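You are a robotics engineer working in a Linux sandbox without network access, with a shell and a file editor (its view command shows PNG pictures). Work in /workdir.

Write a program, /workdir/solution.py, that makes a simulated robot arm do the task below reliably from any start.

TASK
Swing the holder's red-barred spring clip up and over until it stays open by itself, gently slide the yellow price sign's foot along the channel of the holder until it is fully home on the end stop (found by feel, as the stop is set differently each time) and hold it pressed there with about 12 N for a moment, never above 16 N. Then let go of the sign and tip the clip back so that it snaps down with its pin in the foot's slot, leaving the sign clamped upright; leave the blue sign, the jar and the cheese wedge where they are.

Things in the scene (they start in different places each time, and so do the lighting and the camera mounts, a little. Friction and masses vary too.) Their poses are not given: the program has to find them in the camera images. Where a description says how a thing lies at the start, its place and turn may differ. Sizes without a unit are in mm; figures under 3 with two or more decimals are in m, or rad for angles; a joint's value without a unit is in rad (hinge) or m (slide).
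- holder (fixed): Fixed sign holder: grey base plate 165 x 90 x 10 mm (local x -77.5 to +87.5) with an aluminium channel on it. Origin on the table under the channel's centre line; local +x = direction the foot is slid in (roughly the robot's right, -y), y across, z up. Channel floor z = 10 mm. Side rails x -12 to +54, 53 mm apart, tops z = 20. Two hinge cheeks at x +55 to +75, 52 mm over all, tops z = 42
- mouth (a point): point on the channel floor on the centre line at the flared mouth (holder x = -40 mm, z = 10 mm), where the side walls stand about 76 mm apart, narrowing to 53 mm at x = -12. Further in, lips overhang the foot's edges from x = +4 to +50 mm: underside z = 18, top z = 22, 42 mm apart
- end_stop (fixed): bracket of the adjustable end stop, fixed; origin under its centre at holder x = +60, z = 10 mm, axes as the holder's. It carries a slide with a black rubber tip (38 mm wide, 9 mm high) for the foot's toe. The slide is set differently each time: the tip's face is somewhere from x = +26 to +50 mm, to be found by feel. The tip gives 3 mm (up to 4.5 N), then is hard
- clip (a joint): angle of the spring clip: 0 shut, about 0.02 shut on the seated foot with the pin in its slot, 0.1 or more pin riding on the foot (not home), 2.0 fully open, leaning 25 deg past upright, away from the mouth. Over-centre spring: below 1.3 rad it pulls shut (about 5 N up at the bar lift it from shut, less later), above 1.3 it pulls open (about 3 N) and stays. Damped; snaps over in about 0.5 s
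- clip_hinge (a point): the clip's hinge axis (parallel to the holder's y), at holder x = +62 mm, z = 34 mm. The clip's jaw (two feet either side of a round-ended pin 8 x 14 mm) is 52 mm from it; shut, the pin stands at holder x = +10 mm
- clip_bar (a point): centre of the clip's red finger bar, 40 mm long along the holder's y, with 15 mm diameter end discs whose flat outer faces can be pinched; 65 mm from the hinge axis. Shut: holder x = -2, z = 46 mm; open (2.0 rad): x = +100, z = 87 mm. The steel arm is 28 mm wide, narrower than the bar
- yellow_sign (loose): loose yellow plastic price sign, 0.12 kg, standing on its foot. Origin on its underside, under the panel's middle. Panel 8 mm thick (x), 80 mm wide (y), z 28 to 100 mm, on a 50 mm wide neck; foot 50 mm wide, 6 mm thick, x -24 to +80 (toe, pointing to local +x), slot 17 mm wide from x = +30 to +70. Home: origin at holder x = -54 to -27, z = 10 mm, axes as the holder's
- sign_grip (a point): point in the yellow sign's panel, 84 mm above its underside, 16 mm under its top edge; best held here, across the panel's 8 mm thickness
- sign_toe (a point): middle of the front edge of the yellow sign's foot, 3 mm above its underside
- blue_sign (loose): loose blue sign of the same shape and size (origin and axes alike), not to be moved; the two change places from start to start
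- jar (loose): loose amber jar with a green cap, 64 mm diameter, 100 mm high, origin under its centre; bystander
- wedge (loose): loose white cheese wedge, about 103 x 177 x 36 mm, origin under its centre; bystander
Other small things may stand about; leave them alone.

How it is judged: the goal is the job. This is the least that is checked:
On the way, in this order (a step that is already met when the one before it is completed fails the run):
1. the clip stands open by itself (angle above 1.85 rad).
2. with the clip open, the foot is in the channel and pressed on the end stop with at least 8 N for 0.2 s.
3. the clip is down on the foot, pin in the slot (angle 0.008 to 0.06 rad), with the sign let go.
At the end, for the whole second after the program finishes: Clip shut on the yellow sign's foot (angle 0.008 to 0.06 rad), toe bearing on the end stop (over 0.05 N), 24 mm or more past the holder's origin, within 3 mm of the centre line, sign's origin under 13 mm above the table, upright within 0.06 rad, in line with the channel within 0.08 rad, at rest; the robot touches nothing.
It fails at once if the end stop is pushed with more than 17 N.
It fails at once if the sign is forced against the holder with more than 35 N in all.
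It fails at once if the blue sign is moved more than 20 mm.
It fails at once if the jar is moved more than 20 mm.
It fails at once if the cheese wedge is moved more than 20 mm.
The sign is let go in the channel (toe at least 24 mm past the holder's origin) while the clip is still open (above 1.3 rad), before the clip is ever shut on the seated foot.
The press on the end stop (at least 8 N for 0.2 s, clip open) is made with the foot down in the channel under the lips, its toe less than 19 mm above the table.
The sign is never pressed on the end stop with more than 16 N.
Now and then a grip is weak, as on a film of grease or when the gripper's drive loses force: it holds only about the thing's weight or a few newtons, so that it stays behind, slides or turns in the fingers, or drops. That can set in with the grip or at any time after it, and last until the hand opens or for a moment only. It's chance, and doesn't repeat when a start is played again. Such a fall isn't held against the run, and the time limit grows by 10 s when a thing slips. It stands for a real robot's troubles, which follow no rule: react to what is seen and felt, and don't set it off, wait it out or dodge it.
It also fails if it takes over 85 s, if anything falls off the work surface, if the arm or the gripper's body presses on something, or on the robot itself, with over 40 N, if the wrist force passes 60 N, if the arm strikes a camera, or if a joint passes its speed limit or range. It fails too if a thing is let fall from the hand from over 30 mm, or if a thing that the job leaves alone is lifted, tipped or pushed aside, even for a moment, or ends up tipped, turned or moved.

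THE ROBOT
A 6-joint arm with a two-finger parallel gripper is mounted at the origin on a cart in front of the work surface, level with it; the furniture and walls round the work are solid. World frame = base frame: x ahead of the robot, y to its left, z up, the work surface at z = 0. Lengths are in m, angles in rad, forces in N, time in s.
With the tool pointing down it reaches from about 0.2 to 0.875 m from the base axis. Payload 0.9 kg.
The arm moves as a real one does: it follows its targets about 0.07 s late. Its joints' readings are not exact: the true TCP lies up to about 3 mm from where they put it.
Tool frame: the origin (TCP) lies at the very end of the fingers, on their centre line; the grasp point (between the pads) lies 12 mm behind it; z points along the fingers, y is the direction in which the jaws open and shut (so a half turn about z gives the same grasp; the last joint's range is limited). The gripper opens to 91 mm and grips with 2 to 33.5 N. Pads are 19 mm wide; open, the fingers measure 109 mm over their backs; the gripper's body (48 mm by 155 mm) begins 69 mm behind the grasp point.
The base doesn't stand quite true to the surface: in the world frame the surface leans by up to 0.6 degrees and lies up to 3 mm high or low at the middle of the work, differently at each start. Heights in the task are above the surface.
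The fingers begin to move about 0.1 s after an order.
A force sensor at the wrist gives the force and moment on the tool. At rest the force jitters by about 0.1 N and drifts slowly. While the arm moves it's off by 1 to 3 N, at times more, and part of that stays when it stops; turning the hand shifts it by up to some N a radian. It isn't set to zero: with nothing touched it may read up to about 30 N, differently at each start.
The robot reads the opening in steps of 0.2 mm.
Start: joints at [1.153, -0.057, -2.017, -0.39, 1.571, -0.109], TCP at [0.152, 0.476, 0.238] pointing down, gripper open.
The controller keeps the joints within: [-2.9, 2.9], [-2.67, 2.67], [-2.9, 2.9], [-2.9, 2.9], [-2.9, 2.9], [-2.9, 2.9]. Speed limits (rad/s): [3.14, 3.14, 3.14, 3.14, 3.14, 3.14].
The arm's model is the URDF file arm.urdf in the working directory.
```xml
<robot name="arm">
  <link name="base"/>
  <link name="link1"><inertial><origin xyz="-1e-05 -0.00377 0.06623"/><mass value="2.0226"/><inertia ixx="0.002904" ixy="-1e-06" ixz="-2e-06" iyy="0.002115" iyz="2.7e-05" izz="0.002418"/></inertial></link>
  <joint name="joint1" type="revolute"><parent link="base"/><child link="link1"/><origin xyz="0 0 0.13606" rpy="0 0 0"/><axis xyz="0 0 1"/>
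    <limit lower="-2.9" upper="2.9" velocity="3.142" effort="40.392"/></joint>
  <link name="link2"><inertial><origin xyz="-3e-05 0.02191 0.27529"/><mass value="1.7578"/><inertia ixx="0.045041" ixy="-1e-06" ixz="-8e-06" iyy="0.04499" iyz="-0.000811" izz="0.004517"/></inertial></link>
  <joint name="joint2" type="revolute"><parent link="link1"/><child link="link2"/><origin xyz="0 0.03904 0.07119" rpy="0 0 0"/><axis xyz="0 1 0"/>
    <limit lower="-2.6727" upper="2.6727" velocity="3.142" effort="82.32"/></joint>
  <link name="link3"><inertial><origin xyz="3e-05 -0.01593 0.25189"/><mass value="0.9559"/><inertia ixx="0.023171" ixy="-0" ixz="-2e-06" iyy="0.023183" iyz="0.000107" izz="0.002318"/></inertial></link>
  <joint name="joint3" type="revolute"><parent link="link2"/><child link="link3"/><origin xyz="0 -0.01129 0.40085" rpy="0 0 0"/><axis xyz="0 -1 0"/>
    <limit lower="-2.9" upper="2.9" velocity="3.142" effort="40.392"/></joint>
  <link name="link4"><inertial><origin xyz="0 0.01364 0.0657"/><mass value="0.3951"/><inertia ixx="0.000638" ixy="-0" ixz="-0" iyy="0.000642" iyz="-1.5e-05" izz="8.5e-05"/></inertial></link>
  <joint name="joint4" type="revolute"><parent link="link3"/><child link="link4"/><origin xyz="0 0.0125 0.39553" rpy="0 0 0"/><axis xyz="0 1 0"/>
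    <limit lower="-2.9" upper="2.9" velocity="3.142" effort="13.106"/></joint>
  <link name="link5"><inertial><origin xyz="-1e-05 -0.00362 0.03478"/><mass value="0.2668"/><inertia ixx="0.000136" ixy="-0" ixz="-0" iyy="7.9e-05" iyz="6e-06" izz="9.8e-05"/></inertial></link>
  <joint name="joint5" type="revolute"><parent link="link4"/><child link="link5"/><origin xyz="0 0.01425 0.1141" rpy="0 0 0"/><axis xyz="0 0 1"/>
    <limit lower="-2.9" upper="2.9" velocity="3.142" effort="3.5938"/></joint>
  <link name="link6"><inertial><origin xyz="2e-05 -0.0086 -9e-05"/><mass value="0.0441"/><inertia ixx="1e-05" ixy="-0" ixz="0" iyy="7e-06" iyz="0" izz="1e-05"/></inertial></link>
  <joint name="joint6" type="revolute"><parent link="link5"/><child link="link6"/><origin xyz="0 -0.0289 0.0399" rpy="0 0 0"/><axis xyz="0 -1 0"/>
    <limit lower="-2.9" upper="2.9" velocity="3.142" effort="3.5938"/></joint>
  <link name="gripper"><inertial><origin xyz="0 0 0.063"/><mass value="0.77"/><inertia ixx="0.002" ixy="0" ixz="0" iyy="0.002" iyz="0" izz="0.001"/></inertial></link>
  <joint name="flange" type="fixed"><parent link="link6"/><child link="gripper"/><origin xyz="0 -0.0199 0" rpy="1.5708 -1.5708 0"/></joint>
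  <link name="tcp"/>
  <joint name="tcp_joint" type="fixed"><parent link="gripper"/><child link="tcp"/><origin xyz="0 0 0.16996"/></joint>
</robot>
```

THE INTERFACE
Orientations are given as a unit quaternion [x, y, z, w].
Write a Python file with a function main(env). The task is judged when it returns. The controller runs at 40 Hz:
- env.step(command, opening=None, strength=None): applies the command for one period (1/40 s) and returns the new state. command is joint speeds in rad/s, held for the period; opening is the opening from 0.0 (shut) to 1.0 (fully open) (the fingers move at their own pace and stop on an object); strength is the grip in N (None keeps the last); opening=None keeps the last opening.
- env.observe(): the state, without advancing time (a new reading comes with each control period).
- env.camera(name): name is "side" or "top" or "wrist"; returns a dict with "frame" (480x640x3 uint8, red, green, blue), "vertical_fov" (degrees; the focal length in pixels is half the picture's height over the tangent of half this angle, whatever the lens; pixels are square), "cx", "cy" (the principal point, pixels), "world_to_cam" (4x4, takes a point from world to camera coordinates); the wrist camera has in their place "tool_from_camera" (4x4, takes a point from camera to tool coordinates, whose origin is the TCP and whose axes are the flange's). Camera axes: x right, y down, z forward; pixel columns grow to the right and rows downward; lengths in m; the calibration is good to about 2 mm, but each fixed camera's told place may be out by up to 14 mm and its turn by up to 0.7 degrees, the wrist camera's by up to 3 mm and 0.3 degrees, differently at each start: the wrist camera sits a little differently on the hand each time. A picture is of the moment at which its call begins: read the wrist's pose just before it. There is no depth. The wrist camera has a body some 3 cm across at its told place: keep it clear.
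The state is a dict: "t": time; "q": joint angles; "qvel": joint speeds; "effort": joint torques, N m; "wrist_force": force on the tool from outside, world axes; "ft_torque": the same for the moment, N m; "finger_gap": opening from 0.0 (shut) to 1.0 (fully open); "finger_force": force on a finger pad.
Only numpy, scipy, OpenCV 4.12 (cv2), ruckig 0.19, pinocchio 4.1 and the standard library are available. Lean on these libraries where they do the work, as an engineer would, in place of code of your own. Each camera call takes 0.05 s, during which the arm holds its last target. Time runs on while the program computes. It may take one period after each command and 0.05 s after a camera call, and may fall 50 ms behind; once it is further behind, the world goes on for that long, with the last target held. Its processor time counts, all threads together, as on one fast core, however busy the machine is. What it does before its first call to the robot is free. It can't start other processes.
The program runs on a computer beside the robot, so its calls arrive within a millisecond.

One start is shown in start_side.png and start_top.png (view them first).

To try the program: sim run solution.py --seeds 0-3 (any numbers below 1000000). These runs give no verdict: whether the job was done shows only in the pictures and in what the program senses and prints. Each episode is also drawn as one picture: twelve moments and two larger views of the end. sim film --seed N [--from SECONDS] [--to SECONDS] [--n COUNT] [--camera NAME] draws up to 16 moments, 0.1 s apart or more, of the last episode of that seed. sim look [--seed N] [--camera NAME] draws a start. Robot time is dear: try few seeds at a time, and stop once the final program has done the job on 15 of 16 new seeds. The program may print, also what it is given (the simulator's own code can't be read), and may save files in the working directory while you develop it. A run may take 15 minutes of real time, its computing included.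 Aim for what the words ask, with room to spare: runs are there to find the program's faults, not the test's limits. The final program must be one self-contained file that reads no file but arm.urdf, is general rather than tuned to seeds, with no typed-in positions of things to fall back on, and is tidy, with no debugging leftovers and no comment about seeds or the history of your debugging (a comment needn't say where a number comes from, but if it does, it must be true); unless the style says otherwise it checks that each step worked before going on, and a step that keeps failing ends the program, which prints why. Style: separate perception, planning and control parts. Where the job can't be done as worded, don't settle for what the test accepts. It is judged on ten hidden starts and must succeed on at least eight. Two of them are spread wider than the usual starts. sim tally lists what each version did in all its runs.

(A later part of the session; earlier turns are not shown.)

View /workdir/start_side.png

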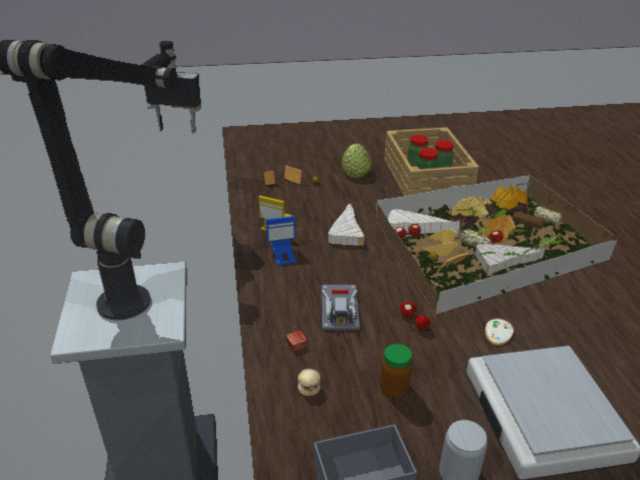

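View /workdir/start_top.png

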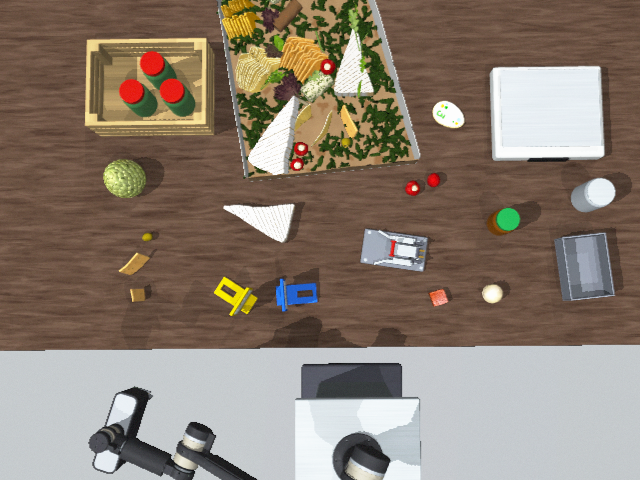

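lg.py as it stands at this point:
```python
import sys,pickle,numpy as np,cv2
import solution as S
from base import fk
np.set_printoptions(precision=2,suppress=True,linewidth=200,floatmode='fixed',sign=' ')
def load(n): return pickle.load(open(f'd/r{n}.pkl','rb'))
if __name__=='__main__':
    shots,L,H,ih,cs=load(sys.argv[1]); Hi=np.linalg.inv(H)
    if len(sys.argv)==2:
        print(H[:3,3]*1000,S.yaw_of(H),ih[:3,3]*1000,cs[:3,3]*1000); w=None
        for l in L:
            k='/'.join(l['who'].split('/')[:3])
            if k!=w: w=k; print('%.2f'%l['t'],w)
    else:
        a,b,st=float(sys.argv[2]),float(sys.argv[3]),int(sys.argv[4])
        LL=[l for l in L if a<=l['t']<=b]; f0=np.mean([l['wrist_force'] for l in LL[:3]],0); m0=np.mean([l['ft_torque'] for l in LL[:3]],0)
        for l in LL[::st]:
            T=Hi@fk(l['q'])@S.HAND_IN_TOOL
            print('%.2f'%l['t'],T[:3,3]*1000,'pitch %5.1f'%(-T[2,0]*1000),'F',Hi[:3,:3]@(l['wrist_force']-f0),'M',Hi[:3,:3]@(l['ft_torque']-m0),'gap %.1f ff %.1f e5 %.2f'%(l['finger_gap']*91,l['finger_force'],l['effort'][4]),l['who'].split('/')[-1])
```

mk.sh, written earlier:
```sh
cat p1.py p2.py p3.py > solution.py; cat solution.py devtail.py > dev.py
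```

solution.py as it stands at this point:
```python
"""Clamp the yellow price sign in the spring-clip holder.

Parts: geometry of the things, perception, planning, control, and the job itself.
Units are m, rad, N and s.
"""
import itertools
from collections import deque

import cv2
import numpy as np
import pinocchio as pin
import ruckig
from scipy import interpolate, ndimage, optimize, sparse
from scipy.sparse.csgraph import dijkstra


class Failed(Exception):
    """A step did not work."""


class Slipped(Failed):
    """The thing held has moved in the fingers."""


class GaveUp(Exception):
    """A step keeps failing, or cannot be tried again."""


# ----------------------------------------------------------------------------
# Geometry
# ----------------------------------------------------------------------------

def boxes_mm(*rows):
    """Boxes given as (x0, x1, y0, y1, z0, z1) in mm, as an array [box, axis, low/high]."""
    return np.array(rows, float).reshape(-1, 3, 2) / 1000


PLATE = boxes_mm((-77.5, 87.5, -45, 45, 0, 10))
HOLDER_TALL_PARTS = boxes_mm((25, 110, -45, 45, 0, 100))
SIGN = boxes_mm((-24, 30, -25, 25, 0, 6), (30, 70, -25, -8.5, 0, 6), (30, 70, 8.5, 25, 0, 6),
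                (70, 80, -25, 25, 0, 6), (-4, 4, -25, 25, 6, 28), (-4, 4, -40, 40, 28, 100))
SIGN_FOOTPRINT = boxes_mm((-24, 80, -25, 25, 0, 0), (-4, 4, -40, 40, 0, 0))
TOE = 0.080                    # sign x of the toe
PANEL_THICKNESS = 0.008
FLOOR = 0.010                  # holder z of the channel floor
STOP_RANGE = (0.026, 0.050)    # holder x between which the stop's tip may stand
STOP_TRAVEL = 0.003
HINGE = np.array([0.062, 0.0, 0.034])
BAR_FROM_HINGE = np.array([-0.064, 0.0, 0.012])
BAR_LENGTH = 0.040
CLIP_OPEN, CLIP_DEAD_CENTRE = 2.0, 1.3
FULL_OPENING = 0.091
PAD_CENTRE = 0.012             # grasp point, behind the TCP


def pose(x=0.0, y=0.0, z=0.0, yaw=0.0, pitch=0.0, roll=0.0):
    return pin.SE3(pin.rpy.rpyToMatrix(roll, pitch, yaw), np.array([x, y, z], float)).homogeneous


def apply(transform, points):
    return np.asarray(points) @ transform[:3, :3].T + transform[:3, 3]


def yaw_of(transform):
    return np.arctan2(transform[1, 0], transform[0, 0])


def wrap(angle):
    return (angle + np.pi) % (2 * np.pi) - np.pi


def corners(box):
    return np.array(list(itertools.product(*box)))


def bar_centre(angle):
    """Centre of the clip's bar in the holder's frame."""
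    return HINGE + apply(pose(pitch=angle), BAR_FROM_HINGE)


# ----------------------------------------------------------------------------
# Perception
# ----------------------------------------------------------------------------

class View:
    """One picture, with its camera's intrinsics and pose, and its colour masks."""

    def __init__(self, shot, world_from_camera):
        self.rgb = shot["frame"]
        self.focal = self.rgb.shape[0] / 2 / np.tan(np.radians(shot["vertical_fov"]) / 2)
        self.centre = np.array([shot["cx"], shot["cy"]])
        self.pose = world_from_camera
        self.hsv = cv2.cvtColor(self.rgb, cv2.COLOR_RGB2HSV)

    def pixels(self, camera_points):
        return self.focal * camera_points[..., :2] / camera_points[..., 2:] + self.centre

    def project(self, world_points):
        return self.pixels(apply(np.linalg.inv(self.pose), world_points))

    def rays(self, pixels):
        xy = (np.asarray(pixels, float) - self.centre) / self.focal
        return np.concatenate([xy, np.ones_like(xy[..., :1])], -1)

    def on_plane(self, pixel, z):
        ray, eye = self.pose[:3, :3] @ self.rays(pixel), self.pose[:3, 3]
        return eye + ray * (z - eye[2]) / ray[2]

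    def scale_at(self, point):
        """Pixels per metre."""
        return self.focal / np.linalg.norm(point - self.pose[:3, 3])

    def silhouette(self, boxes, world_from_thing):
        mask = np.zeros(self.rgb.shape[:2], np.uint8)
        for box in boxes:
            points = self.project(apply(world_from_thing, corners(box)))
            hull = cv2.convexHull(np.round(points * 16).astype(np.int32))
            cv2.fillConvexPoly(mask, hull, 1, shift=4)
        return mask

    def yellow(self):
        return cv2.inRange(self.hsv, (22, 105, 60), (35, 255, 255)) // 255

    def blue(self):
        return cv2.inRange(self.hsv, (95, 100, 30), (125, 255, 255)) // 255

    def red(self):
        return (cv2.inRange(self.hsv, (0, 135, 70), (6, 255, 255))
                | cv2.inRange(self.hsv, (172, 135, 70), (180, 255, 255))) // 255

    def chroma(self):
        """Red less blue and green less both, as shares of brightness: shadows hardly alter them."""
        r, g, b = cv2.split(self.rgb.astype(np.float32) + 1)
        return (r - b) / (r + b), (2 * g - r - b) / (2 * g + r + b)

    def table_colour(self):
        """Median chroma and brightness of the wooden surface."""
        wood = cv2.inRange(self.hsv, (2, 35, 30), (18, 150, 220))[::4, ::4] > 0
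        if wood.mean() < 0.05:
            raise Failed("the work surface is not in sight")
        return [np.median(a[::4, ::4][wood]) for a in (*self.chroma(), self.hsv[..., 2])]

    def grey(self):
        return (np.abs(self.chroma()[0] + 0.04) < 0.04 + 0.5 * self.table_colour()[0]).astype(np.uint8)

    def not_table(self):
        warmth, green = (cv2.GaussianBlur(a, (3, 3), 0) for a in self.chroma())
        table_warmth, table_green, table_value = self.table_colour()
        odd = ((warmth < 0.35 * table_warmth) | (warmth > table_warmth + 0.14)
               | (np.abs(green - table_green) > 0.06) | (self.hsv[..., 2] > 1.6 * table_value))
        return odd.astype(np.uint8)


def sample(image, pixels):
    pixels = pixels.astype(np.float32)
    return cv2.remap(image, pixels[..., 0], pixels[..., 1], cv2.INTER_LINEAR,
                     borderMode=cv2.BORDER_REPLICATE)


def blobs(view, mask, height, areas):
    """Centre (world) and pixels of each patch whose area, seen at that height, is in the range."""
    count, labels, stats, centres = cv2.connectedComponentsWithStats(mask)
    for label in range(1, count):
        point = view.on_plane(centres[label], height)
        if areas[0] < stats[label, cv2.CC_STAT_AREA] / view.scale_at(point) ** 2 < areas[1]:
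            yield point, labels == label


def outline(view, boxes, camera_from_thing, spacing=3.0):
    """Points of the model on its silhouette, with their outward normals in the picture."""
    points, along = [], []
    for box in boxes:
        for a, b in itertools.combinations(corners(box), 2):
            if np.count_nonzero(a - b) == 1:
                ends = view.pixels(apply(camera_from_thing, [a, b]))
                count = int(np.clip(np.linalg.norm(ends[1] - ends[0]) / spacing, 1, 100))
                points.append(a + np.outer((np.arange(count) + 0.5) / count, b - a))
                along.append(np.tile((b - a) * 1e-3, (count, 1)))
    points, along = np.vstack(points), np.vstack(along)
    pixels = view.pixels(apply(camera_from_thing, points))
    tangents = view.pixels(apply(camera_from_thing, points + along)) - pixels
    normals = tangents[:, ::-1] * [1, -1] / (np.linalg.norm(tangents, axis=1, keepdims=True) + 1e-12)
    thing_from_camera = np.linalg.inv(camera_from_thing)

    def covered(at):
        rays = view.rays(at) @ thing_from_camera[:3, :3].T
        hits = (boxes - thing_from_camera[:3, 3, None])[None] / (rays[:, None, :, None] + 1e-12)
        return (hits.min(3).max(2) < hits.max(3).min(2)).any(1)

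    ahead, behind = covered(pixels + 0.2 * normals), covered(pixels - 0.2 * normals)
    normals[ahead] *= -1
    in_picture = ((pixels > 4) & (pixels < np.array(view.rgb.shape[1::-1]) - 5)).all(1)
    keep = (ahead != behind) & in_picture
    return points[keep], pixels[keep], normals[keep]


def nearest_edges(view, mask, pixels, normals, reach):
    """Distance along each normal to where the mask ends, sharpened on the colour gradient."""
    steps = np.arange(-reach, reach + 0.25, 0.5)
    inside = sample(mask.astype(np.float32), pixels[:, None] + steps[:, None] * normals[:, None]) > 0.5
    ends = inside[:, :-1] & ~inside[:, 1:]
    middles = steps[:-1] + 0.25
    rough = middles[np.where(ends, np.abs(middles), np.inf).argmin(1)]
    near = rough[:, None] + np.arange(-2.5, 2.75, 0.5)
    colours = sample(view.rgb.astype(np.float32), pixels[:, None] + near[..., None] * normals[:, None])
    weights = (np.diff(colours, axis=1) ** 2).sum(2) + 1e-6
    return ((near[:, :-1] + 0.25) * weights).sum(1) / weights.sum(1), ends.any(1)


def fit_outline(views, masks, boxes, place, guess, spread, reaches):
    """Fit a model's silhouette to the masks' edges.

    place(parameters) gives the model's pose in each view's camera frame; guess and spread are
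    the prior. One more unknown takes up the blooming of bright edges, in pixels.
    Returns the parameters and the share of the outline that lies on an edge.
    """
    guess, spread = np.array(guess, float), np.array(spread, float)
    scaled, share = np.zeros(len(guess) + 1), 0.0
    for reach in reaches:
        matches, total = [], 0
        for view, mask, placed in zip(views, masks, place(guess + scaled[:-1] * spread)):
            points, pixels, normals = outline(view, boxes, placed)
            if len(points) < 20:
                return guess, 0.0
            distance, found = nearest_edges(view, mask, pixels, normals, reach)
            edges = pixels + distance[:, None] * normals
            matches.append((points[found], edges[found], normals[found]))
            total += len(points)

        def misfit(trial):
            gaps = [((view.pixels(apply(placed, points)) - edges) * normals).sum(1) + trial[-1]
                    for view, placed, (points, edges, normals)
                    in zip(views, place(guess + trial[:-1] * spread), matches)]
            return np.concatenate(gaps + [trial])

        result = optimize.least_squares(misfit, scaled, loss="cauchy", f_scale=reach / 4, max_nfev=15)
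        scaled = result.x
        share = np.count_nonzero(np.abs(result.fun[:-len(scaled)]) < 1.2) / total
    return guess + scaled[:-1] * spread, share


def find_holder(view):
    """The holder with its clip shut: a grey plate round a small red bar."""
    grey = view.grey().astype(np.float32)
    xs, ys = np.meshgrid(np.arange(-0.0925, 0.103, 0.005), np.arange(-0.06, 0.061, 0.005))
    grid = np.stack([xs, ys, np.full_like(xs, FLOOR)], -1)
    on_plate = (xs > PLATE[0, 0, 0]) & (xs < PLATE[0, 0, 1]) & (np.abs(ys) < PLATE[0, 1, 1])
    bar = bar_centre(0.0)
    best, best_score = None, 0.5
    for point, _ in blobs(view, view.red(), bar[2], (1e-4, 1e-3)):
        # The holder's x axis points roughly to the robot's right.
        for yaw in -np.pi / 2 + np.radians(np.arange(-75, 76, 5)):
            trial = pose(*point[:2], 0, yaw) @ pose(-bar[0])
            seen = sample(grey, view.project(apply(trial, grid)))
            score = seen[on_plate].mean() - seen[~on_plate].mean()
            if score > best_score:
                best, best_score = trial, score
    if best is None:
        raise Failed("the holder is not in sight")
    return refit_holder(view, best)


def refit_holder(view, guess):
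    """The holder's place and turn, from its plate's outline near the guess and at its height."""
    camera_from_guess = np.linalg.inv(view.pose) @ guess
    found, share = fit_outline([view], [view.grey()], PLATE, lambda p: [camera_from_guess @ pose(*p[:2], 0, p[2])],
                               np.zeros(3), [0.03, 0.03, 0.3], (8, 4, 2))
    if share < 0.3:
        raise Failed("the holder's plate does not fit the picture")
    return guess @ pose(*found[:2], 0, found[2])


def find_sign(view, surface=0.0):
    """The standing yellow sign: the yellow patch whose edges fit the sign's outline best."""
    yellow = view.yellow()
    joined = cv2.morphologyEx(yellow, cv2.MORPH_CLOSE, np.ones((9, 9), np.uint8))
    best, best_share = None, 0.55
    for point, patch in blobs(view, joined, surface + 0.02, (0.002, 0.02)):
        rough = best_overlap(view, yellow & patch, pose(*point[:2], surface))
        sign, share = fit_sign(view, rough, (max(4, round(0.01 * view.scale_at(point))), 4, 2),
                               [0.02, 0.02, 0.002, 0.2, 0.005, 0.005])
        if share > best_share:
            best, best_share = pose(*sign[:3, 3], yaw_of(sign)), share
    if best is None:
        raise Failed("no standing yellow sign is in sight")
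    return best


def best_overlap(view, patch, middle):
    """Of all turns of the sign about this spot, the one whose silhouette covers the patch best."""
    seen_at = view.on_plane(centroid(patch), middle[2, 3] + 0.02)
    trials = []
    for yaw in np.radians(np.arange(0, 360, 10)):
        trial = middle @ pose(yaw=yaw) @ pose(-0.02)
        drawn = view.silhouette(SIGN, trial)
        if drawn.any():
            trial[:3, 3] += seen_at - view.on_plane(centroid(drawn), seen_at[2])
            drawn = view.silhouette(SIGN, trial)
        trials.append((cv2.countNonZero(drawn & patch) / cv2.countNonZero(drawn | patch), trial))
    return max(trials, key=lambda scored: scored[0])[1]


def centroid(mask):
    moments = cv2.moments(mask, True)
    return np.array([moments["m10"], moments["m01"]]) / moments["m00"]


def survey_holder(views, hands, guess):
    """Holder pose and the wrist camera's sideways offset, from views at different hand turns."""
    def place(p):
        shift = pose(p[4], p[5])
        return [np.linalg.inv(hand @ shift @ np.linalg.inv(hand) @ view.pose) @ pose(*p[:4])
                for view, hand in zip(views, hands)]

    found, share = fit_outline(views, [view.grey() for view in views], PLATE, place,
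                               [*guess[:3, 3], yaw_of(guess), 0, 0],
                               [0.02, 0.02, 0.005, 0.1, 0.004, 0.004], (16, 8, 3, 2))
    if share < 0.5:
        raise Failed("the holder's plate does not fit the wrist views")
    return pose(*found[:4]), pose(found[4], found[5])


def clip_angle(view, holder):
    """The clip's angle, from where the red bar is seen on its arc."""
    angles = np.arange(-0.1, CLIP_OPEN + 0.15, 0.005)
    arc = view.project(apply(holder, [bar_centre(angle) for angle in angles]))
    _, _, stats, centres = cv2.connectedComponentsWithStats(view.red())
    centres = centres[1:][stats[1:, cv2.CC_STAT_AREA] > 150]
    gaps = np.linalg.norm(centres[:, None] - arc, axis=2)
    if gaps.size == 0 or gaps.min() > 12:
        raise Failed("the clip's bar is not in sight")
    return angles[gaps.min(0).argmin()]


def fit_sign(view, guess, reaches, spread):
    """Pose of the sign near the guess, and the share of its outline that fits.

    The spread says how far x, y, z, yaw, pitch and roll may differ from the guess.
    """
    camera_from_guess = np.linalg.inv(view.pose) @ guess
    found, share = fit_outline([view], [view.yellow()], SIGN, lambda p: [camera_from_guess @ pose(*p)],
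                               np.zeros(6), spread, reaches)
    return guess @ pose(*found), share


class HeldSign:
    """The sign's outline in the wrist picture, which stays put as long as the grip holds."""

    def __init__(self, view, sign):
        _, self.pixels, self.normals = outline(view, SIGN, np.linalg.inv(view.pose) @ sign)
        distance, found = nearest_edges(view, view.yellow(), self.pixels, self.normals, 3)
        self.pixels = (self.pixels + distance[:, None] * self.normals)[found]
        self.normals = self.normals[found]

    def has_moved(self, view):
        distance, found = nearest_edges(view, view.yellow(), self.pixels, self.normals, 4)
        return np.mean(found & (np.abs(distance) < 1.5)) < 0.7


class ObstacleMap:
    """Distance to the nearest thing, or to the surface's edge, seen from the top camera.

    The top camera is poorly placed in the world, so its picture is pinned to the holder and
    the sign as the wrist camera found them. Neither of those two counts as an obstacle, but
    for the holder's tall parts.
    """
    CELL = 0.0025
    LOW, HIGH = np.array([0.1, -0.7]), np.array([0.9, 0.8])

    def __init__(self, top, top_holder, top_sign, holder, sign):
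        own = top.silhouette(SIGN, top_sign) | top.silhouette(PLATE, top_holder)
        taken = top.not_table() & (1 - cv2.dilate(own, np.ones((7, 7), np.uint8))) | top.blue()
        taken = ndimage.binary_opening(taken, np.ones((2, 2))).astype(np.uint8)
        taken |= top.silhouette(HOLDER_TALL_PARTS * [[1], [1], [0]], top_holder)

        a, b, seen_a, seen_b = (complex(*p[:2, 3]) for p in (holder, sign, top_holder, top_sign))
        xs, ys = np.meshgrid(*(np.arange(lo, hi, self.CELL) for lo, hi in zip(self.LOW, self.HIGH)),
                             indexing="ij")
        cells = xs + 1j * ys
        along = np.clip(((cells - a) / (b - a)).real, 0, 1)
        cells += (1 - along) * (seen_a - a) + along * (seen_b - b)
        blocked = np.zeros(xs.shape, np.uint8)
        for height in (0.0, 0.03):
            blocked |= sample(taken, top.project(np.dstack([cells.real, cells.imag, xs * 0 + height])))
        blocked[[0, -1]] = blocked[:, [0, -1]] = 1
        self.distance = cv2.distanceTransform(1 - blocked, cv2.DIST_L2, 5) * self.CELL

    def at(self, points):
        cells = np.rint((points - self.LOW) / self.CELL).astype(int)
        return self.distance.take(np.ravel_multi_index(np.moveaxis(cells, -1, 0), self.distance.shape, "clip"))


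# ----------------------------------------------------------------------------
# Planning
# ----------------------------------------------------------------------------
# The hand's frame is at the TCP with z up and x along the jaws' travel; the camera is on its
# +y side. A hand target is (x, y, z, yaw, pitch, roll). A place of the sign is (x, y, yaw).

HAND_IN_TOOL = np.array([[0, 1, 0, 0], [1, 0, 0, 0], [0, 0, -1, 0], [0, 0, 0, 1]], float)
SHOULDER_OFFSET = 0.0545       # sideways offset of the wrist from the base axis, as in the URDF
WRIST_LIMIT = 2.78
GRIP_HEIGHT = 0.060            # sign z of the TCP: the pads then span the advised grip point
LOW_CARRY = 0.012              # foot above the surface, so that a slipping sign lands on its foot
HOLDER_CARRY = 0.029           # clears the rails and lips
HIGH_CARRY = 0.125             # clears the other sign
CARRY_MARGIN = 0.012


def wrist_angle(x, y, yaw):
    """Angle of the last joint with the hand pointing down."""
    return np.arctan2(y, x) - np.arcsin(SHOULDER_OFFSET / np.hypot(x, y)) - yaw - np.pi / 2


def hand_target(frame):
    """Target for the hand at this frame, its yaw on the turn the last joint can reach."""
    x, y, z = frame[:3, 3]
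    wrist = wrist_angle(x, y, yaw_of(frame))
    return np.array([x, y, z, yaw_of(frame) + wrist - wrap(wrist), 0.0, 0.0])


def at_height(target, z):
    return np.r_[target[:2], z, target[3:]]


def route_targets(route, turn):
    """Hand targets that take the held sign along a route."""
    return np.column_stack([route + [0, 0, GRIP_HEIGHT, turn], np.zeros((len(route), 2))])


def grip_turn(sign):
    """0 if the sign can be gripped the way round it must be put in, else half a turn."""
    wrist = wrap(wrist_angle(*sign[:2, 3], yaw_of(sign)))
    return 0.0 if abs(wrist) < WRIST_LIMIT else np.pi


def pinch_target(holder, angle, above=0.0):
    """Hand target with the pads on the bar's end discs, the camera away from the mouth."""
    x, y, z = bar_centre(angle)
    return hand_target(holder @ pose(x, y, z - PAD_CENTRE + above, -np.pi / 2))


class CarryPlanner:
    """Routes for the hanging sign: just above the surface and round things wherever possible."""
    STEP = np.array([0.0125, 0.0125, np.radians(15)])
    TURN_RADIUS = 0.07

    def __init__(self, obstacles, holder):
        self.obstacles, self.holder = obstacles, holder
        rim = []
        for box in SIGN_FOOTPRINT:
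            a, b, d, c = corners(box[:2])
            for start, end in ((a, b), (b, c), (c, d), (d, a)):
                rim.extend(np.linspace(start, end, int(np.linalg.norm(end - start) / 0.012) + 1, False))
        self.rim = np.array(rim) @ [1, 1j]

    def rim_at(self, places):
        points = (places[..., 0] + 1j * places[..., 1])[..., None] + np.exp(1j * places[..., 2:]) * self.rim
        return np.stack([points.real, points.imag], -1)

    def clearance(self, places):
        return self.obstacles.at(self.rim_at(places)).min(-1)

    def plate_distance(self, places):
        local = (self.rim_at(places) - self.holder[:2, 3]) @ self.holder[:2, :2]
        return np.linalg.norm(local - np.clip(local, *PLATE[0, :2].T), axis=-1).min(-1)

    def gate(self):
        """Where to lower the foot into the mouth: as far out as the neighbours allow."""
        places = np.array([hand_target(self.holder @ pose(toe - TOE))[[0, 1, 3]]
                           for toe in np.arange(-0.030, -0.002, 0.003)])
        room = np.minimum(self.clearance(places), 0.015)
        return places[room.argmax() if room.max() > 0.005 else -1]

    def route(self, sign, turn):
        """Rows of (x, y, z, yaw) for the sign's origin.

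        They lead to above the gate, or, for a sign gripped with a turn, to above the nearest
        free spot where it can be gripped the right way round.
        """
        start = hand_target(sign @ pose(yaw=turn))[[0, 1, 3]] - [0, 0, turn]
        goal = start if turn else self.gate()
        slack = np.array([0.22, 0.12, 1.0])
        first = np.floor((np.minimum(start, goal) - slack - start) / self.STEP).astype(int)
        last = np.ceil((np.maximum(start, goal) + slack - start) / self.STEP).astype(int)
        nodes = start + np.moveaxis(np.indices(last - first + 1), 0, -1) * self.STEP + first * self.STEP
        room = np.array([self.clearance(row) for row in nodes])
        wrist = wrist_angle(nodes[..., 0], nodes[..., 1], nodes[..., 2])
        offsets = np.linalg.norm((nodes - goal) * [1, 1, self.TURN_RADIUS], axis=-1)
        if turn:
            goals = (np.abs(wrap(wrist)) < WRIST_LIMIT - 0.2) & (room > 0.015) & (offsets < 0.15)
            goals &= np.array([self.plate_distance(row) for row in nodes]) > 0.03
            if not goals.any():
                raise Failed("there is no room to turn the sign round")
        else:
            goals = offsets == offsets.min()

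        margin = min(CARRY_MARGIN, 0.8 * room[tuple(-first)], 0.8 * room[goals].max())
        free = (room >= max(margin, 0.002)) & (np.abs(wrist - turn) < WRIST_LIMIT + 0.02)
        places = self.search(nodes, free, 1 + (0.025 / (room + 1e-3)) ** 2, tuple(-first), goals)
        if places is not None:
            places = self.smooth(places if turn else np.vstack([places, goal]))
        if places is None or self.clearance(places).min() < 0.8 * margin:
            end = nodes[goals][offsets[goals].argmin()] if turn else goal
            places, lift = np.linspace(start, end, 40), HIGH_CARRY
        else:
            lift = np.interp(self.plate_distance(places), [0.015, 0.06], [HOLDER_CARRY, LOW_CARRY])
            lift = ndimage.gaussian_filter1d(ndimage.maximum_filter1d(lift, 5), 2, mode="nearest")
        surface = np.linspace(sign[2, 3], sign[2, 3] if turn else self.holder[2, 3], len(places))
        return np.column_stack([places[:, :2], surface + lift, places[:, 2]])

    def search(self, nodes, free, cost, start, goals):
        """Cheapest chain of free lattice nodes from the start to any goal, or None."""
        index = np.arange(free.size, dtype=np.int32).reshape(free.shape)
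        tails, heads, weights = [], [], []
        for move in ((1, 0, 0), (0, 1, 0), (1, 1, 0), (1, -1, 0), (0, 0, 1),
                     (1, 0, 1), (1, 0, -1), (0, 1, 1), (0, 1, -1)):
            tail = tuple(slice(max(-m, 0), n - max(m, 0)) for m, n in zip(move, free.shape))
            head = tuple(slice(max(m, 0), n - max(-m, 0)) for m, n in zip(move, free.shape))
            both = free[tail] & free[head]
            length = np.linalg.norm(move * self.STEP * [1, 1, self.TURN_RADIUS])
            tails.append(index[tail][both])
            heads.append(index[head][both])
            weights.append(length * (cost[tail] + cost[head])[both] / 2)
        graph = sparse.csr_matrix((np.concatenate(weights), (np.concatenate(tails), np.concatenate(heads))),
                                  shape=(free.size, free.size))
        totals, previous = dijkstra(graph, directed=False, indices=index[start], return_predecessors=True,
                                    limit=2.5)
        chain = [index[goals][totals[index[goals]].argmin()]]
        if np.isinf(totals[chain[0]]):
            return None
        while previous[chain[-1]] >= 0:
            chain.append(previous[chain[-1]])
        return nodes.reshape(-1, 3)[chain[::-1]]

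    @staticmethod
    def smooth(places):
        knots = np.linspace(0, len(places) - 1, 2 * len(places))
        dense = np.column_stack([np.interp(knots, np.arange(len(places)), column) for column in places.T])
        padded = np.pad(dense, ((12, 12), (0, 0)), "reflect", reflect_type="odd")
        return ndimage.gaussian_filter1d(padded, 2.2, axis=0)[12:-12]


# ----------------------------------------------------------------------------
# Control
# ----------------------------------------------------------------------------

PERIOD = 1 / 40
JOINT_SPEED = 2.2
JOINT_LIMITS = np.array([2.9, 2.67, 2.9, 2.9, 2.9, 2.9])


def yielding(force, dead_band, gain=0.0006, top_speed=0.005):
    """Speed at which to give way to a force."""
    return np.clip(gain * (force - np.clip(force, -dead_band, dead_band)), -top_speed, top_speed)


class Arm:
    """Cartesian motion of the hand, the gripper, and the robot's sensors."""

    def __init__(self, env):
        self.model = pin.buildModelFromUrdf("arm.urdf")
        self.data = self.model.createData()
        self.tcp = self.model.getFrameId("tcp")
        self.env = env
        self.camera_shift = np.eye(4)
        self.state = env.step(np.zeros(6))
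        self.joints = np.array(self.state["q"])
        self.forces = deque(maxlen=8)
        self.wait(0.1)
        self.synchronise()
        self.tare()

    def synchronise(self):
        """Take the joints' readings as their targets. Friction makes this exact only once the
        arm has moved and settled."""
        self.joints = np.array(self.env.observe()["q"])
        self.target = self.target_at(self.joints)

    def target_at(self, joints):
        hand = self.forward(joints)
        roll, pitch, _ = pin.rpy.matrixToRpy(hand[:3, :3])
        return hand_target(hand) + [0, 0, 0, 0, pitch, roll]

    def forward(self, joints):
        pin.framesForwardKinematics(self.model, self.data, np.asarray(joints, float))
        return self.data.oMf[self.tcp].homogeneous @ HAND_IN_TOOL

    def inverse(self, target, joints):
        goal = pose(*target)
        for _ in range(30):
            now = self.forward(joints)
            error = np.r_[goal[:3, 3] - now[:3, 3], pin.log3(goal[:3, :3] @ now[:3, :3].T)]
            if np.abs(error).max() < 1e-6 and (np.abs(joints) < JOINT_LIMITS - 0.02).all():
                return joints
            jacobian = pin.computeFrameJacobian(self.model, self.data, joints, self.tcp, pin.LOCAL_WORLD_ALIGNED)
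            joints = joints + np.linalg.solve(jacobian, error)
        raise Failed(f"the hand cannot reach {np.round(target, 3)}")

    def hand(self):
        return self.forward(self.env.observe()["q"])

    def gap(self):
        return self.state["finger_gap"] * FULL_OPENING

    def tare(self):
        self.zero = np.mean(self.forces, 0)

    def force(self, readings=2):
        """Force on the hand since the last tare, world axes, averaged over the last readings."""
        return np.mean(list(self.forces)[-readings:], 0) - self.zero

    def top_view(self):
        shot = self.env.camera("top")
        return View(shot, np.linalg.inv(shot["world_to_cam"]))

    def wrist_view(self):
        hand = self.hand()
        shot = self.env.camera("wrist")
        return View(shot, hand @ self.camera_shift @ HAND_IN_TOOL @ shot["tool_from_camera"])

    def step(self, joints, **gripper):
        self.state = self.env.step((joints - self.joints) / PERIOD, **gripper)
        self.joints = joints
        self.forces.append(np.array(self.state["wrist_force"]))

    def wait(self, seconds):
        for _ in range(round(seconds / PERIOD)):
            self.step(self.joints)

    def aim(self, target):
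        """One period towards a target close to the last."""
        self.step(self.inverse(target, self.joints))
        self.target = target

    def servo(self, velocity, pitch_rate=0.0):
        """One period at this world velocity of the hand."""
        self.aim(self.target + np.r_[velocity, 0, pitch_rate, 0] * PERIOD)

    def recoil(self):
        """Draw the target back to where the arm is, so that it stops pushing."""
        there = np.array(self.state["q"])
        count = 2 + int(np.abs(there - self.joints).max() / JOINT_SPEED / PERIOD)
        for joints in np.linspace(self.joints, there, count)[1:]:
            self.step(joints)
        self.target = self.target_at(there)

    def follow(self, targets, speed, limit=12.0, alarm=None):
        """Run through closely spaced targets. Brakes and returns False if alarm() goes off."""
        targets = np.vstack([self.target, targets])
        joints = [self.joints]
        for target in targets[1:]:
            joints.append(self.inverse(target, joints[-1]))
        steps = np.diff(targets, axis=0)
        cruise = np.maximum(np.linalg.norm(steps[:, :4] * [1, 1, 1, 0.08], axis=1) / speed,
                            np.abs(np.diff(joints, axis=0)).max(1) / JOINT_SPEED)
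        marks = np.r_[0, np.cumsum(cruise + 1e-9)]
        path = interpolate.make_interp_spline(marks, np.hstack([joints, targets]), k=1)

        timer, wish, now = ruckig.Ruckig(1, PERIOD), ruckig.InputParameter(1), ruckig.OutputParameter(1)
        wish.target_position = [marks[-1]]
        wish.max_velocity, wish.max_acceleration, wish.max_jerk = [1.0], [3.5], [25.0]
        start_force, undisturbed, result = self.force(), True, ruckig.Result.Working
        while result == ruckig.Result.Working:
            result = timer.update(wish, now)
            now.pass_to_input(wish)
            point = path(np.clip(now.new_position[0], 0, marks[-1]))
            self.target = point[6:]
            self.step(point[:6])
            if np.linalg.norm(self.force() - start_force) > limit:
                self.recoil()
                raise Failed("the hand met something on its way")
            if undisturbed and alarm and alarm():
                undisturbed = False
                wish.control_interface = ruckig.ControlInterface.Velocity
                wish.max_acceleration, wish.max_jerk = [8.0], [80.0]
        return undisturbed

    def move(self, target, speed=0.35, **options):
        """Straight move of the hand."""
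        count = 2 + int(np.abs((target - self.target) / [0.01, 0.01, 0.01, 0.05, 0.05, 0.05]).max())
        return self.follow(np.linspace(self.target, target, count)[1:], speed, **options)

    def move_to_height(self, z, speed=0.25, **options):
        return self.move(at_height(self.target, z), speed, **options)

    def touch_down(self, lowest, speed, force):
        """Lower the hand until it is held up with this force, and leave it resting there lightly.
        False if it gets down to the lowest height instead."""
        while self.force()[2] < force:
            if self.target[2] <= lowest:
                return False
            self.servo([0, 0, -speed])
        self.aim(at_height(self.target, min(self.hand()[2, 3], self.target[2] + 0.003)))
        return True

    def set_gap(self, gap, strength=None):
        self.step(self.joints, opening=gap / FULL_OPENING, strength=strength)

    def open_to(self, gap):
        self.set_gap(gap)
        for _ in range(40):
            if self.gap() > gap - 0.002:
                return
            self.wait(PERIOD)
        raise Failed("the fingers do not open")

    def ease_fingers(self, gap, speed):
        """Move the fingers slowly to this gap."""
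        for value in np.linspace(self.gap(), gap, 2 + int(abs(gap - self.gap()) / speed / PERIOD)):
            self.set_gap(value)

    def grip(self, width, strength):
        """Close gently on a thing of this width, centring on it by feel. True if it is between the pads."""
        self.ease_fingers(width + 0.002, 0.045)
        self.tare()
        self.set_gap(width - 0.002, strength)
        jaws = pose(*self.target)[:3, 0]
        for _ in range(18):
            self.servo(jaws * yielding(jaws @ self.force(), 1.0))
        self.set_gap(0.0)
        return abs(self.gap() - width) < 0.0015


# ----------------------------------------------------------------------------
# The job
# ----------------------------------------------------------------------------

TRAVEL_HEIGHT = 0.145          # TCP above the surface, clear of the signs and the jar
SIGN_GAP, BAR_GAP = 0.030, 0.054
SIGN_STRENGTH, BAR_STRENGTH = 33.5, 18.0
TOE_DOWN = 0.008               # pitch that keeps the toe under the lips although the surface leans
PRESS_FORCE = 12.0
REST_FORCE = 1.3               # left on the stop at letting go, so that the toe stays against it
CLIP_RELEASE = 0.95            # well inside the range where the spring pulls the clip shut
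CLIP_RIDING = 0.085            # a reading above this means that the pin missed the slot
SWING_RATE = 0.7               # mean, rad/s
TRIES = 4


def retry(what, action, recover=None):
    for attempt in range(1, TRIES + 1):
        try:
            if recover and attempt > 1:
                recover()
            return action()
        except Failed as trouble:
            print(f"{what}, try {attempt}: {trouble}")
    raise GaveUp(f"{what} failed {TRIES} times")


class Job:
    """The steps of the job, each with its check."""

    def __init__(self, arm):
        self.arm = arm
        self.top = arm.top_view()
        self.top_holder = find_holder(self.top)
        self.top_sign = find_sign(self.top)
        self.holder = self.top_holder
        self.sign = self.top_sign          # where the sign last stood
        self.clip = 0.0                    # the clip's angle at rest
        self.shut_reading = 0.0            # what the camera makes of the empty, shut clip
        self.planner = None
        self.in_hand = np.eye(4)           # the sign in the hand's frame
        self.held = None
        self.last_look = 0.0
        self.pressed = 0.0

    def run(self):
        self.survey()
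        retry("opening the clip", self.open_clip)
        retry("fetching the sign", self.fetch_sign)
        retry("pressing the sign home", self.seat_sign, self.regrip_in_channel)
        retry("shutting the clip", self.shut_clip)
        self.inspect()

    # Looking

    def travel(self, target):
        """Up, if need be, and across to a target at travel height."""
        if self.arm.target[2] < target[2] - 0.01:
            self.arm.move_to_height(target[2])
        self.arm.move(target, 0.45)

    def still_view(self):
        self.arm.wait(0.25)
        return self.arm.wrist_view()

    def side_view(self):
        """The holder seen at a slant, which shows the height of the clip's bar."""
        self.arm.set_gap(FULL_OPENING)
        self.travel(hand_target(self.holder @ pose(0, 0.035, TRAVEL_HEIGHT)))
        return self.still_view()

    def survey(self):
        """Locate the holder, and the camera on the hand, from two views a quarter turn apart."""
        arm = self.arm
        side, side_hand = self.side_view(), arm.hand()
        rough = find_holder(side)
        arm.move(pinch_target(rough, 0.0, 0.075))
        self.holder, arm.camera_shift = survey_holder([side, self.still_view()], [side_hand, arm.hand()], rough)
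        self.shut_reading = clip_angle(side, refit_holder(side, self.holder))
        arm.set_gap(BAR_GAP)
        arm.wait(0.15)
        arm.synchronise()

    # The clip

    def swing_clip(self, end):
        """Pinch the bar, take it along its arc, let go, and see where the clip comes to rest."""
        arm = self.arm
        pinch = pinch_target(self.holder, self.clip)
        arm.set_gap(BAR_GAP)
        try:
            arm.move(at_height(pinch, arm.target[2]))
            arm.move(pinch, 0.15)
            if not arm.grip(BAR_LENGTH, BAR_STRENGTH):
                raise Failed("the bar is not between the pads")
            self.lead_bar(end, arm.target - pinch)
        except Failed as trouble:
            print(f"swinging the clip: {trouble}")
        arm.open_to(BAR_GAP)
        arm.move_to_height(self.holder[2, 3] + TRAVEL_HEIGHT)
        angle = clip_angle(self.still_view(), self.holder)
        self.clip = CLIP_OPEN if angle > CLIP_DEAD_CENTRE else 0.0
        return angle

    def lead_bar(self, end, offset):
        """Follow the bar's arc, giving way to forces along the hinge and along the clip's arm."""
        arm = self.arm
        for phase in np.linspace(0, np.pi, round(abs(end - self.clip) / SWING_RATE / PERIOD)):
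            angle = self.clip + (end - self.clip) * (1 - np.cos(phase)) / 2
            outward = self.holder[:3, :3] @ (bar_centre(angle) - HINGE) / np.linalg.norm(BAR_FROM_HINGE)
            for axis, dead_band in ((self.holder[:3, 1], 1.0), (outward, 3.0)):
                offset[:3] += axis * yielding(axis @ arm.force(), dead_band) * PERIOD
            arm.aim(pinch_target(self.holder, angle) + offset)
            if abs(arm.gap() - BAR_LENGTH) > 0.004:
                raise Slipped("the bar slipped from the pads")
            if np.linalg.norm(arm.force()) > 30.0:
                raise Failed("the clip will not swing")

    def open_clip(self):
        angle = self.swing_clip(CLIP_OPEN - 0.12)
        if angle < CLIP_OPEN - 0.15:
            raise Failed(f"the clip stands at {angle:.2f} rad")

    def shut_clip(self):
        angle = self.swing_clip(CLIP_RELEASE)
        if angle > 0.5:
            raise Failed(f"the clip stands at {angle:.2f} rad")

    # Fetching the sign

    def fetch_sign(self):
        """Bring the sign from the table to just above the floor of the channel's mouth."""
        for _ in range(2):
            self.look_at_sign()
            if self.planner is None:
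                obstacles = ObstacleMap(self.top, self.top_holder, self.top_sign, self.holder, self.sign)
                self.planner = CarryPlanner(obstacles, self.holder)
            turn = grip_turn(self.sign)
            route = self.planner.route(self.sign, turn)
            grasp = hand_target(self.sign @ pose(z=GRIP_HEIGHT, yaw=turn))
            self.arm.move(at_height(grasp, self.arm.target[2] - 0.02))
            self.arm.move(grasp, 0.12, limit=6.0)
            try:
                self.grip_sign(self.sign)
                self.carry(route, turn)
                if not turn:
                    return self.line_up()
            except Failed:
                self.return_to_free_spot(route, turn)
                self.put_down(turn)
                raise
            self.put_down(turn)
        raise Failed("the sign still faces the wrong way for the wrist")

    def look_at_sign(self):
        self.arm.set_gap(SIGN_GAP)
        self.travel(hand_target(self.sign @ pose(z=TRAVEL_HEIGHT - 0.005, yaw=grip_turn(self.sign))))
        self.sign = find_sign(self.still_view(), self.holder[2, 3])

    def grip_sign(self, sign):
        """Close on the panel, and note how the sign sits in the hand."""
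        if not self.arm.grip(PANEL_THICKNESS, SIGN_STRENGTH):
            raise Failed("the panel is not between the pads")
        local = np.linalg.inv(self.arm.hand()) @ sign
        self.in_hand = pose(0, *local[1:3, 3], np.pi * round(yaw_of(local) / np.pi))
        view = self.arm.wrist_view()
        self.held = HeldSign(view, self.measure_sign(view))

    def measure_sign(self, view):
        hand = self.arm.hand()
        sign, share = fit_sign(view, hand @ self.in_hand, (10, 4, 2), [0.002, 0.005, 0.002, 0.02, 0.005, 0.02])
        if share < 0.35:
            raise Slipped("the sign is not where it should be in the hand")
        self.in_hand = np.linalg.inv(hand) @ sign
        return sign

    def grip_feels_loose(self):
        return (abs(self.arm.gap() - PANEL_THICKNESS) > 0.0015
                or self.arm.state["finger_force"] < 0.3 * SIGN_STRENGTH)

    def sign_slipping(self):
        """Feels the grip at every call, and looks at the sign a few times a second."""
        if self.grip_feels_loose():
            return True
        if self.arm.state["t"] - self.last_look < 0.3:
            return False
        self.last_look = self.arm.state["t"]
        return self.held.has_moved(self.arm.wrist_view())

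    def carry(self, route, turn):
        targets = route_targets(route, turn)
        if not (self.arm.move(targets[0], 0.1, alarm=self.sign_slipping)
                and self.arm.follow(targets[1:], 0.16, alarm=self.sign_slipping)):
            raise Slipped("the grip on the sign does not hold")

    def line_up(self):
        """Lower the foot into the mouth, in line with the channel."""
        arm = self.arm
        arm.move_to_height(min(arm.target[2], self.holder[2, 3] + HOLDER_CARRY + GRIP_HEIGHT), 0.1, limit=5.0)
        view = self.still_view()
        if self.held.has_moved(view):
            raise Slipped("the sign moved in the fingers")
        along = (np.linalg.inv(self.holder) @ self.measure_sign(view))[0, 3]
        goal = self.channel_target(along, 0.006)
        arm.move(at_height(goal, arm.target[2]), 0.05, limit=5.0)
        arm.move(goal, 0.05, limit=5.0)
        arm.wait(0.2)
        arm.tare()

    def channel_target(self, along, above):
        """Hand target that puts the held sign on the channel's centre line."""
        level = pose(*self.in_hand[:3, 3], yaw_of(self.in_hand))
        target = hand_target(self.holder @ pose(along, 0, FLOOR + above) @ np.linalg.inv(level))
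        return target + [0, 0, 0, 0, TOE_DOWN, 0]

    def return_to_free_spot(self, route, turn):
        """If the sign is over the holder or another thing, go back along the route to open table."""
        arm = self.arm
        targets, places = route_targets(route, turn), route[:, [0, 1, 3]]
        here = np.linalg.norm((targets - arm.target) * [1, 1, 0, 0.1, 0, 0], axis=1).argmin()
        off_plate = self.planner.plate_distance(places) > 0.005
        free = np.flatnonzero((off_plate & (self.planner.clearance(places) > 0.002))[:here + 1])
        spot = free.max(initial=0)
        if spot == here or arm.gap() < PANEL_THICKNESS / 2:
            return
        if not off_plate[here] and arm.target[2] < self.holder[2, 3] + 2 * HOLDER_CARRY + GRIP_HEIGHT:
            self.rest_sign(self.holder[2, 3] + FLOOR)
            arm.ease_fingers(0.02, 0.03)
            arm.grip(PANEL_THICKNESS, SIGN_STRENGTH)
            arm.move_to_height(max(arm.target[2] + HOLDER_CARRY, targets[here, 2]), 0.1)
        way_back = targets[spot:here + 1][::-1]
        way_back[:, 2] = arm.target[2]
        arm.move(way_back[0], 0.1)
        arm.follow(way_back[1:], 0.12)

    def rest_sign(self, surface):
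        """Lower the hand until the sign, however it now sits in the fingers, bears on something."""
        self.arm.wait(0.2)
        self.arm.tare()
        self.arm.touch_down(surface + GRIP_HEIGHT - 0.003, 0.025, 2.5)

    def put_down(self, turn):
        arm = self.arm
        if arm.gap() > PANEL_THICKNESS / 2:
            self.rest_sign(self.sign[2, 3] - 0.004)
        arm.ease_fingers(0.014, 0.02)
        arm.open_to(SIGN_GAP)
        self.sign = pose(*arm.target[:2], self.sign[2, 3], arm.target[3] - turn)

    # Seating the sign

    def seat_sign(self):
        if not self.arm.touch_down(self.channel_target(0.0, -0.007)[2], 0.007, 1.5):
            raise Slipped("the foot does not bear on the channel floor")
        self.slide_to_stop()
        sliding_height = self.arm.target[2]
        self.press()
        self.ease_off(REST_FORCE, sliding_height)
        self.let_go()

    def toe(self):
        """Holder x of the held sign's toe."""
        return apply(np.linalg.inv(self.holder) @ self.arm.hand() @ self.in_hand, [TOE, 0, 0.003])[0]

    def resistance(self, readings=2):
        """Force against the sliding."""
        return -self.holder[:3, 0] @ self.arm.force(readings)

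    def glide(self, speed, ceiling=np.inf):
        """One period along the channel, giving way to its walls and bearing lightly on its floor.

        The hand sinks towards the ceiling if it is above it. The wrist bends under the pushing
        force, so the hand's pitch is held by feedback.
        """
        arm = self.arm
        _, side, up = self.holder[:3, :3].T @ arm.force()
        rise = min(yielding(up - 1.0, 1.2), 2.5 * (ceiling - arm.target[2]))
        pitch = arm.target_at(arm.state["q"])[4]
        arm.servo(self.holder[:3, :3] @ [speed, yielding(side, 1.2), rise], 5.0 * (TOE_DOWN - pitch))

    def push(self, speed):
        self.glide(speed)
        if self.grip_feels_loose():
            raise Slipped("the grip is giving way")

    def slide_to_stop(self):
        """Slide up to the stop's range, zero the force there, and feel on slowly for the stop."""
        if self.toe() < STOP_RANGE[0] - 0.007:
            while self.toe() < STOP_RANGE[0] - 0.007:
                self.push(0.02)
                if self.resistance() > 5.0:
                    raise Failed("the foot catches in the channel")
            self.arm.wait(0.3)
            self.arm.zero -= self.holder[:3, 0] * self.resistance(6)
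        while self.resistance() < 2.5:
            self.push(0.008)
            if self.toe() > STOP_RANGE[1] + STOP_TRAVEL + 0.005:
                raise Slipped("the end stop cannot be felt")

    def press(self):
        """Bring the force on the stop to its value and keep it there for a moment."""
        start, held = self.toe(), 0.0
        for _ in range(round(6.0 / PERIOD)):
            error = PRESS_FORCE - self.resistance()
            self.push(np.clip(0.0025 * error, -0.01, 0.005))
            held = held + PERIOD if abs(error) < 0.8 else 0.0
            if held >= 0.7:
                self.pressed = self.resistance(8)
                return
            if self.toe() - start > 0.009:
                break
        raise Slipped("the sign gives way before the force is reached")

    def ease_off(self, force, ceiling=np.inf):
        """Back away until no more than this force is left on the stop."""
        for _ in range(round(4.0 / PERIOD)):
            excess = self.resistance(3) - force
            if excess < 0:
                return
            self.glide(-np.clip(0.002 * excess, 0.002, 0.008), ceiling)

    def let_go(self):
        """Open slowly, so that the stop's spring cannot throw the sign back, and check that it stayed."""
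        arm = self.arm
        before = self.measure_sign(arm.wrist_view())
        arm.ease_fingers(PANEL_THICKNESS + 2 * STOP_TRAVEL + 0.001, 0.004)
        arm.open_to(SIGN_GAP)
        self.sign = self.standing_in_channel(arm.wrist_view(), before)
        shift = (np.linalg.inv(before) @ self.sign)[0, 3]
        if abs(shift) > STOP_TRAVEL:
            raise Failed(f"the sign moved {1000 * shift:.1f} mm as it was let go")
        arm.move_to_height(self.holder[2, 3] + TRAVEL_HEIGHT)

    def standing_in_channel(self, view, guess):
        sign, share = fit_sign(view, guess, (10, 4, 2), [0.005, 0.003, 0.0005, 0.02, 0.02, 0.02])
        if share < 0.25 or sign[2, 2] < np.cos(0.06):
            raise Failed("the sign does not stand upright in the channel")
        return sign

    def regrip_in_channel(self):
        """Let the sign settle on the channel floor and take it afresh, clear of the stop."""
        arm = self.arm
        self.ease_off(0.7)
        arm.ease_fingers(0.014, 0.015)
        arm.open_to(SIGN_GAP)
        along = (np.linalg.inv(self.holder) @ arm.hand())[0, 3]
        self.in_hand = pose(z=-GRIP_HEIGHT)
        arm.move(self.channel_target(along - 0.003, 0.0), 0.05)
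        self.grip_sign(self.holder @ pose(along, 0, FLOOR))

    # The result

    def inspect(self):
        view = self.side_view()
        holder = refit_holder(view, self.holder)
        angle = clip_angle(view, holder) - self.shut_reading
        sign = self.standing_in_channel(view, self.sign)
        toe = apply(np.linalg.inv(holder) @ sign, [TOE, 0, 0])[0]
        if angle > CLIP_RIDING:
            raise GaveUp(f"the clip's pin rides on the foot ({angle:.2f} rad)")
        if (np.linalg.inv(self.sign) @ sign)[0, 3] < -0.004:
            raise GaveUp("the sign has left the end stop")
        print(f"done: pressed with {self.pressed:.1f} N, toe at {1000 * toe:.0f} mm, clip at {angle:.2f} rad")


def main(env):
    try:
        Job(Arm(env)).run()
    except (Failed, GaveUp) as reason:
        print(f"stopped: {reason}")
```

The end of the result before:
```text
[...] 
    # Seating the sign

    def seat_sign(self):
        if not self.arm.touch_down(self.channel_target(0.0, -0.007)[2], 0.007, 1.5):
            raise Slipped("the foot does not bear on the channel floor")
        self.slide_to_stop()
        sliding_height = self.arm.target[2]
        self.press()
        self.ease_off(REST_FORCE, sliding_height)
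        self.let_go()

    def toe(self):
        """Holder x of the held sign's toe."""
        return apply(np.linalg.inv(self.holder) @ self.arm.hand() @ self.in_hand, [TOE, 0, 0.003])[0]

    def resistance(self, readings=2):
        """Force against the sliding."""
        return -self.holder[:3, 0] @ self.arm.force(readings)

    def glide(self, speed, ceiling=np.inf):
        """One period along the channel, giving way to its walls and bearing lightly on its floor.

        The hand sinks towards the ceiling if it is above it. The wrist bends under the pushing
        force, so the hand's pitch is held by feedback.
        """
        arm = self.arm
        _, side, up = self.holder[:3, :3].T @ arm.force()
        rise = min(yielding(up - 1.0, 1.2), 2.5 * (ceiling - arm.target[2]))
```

```bash
cd /workdir; python3 - <<'E'
from lg import *
import itertools
best={}
for n in range(2,11):
    shots,L,H,ih,cs=load(n)
    for w,g in itertools.groupby(L,lambda l:l['who'].replace('/sign_slipping','')):
        F=np.array([l['wrist_force'] for l in g])
        if len(F)>10 and w.split('/')[-1] in('travel','carry','fetch_sign','survey','line_up'):
            F=(F[1:]+F[:-1])/2; best.setdefault(w,[]).append(np.linalg.norm(F-F[0],axis=1).max())
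for k,v in best.items(): print(k,np.round(max(v),1))
def sub(s,a,b):
    assert s.count(a)==1,(a,s.count(a)); return s.replace(a,b)
s=open('p3.py').read().replace("Slipped(","Failed(")
s=sub(s,"limit=12.0","limit=16.0")
s=sub(s,"REST_FORCE = 1.3 ","REST_FORCE = 1.7 ")
s=sub(s,'''            if self.toe() - start > 0.009:
                break
''','''            if self.resistance() < 4.0:
                start = min(self.toe(), STOP_RANGE[1])
            if self.toe() - start > 0.009:
                break
''').replace("round(6.0 / PERIOD)","round(8.0 / PERIOD)")
s=sub(s,'''        before = self.measure_sign(arm.wrist_view())
''','''        before = self.measure_sign(arm.wrist_view())
        bearing = self.resistance(4)
''')
s=sub(s,'''        shift = (np.linalg.inv(before) @ self.sign)[0, 3]
''','''        shift = (np.linalg.inv(before) @ self.sign)[0, 3]
        if bearing - self.resistance(8) < 0.5:
            raise Failed("the toe was no longer bearing on the stop")
''')
s=sub(s,"if abs(shift) > STOP_TRAVEL:","if abs(shift) > STOP_TRAVEL + 0.0005:")
s=sub(s,'''        """Run through closely spaced targets. Brakes and returns False if alarm() goes off."""''','''        """Run through closely spaced targets.

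        Brakes and returns False if alarm() goes off; fails if the force changes by more than the limit.
        """''')
open('p3.py','w').write(s)
s=open('p1.py').read()
s=sub(s,'''class Slipped(Failed):
    """The thing held has moved in the fingers."""


''','')
s=sub(s,'"""A step did not work."""','"""A step did not work, but may be tried again."""')
s=sub(s,'''    The top camera is poorly placed in the world, so its picture is pinned to the holder and
    the sign as the wrist camera found them. Neither of those two counts as an obstacle, but
    for the holder's tall parts.''','''    The top camera's told pose is rough, so its picture is pinned to the holder and the sign
    as the wrist camera found them. Of those two, only the holder's tall parts are obstacles.''')
s=sub(s,"HOLDER_TALL_PARTS = boxes_mm((25, 110, -45, 45, 0, 100))","HOLDER_KEEP_OUT = boxes_mm((25, 110, -45, 45, 0, 0))    # under the cheeks and the open clip")
s=sub(s,"HOLDER_TALL_PARTS * [[1], [1], [0]]","HOLDER_KEEP_OUT")
open('p1.py','w').write(s)
E
sh mk.sh; awk 'length>120' solution.py; sim run solution.py --seeds 1000-1003
```

```text
survey/look_at_holder/travel 3.7
survey 2.7
fetch_sign/look_at_sign/travel 3.8
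fetch_sign 1.9
fetch_sign/carry 5.5
fetch_sign/line_up 5.2
back/inspect/look_at_holder/travel 1.8
inspect/look_at_holder/travel 2.4
survey/side_view/travel 4.1
inspect/side_view/travel 2.7
seed 1000: ran (51.03 s, 1.25 s of it while the program computed)
  peaks (forces smoothed over 0.04 s; joint_speed as a share of its limit): {'wrist_N': 13.59, 'joint_speed': 0.71}
  printed:
    done: pressed with 11.8 N, toe at 40 mm, clip at 0.03 rad
seed 1001: ran (53.85 s, 1.32 s of it while the program computed)
  peaks (forces smoothed over 0.04 s; joint_speed as a share of its limit): {'wrist_N': 13.64, 'joint_speed': 0.71}
  printed:
    done: pressed with 11.4 N, toe at 31 mm, clip at 0.05 rad
seed 1002: ran (44.76 s, 1.13 s of it while the program computed)
  peaks (forces smoothed over 0.04 s; joint_speed as a share of its limit): {'wrist_N': 13.39, 'joint_speed': 0.7}
  printed:
    done: pressed with 11.7 N, toe at 46 mm, clip at 0.05 rad
seed 1003: ran (47.3 s, 1.43 s of it while the program computed)
  peaks (forces smoothed over 0.04 s; joint_speed as a share of its limit): {'wrist_N': 12.5, 'joint_speed': 0.71}
  printed:
    done: pressed with 11.6 N, toe at 49 mm, clip at -0.03 rad
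seed 1000 drawn, picture: /workdir/pics/film_17_1000.png
seed 1001 drawn, picture: /workdir/pics/film_17_1001.png
seed 1002 drawn, picture: /workdir/pics/film_17_1002.png
seed 1003 drawn, picture: /workdir/pics/film_17_1003.png
4 run
```

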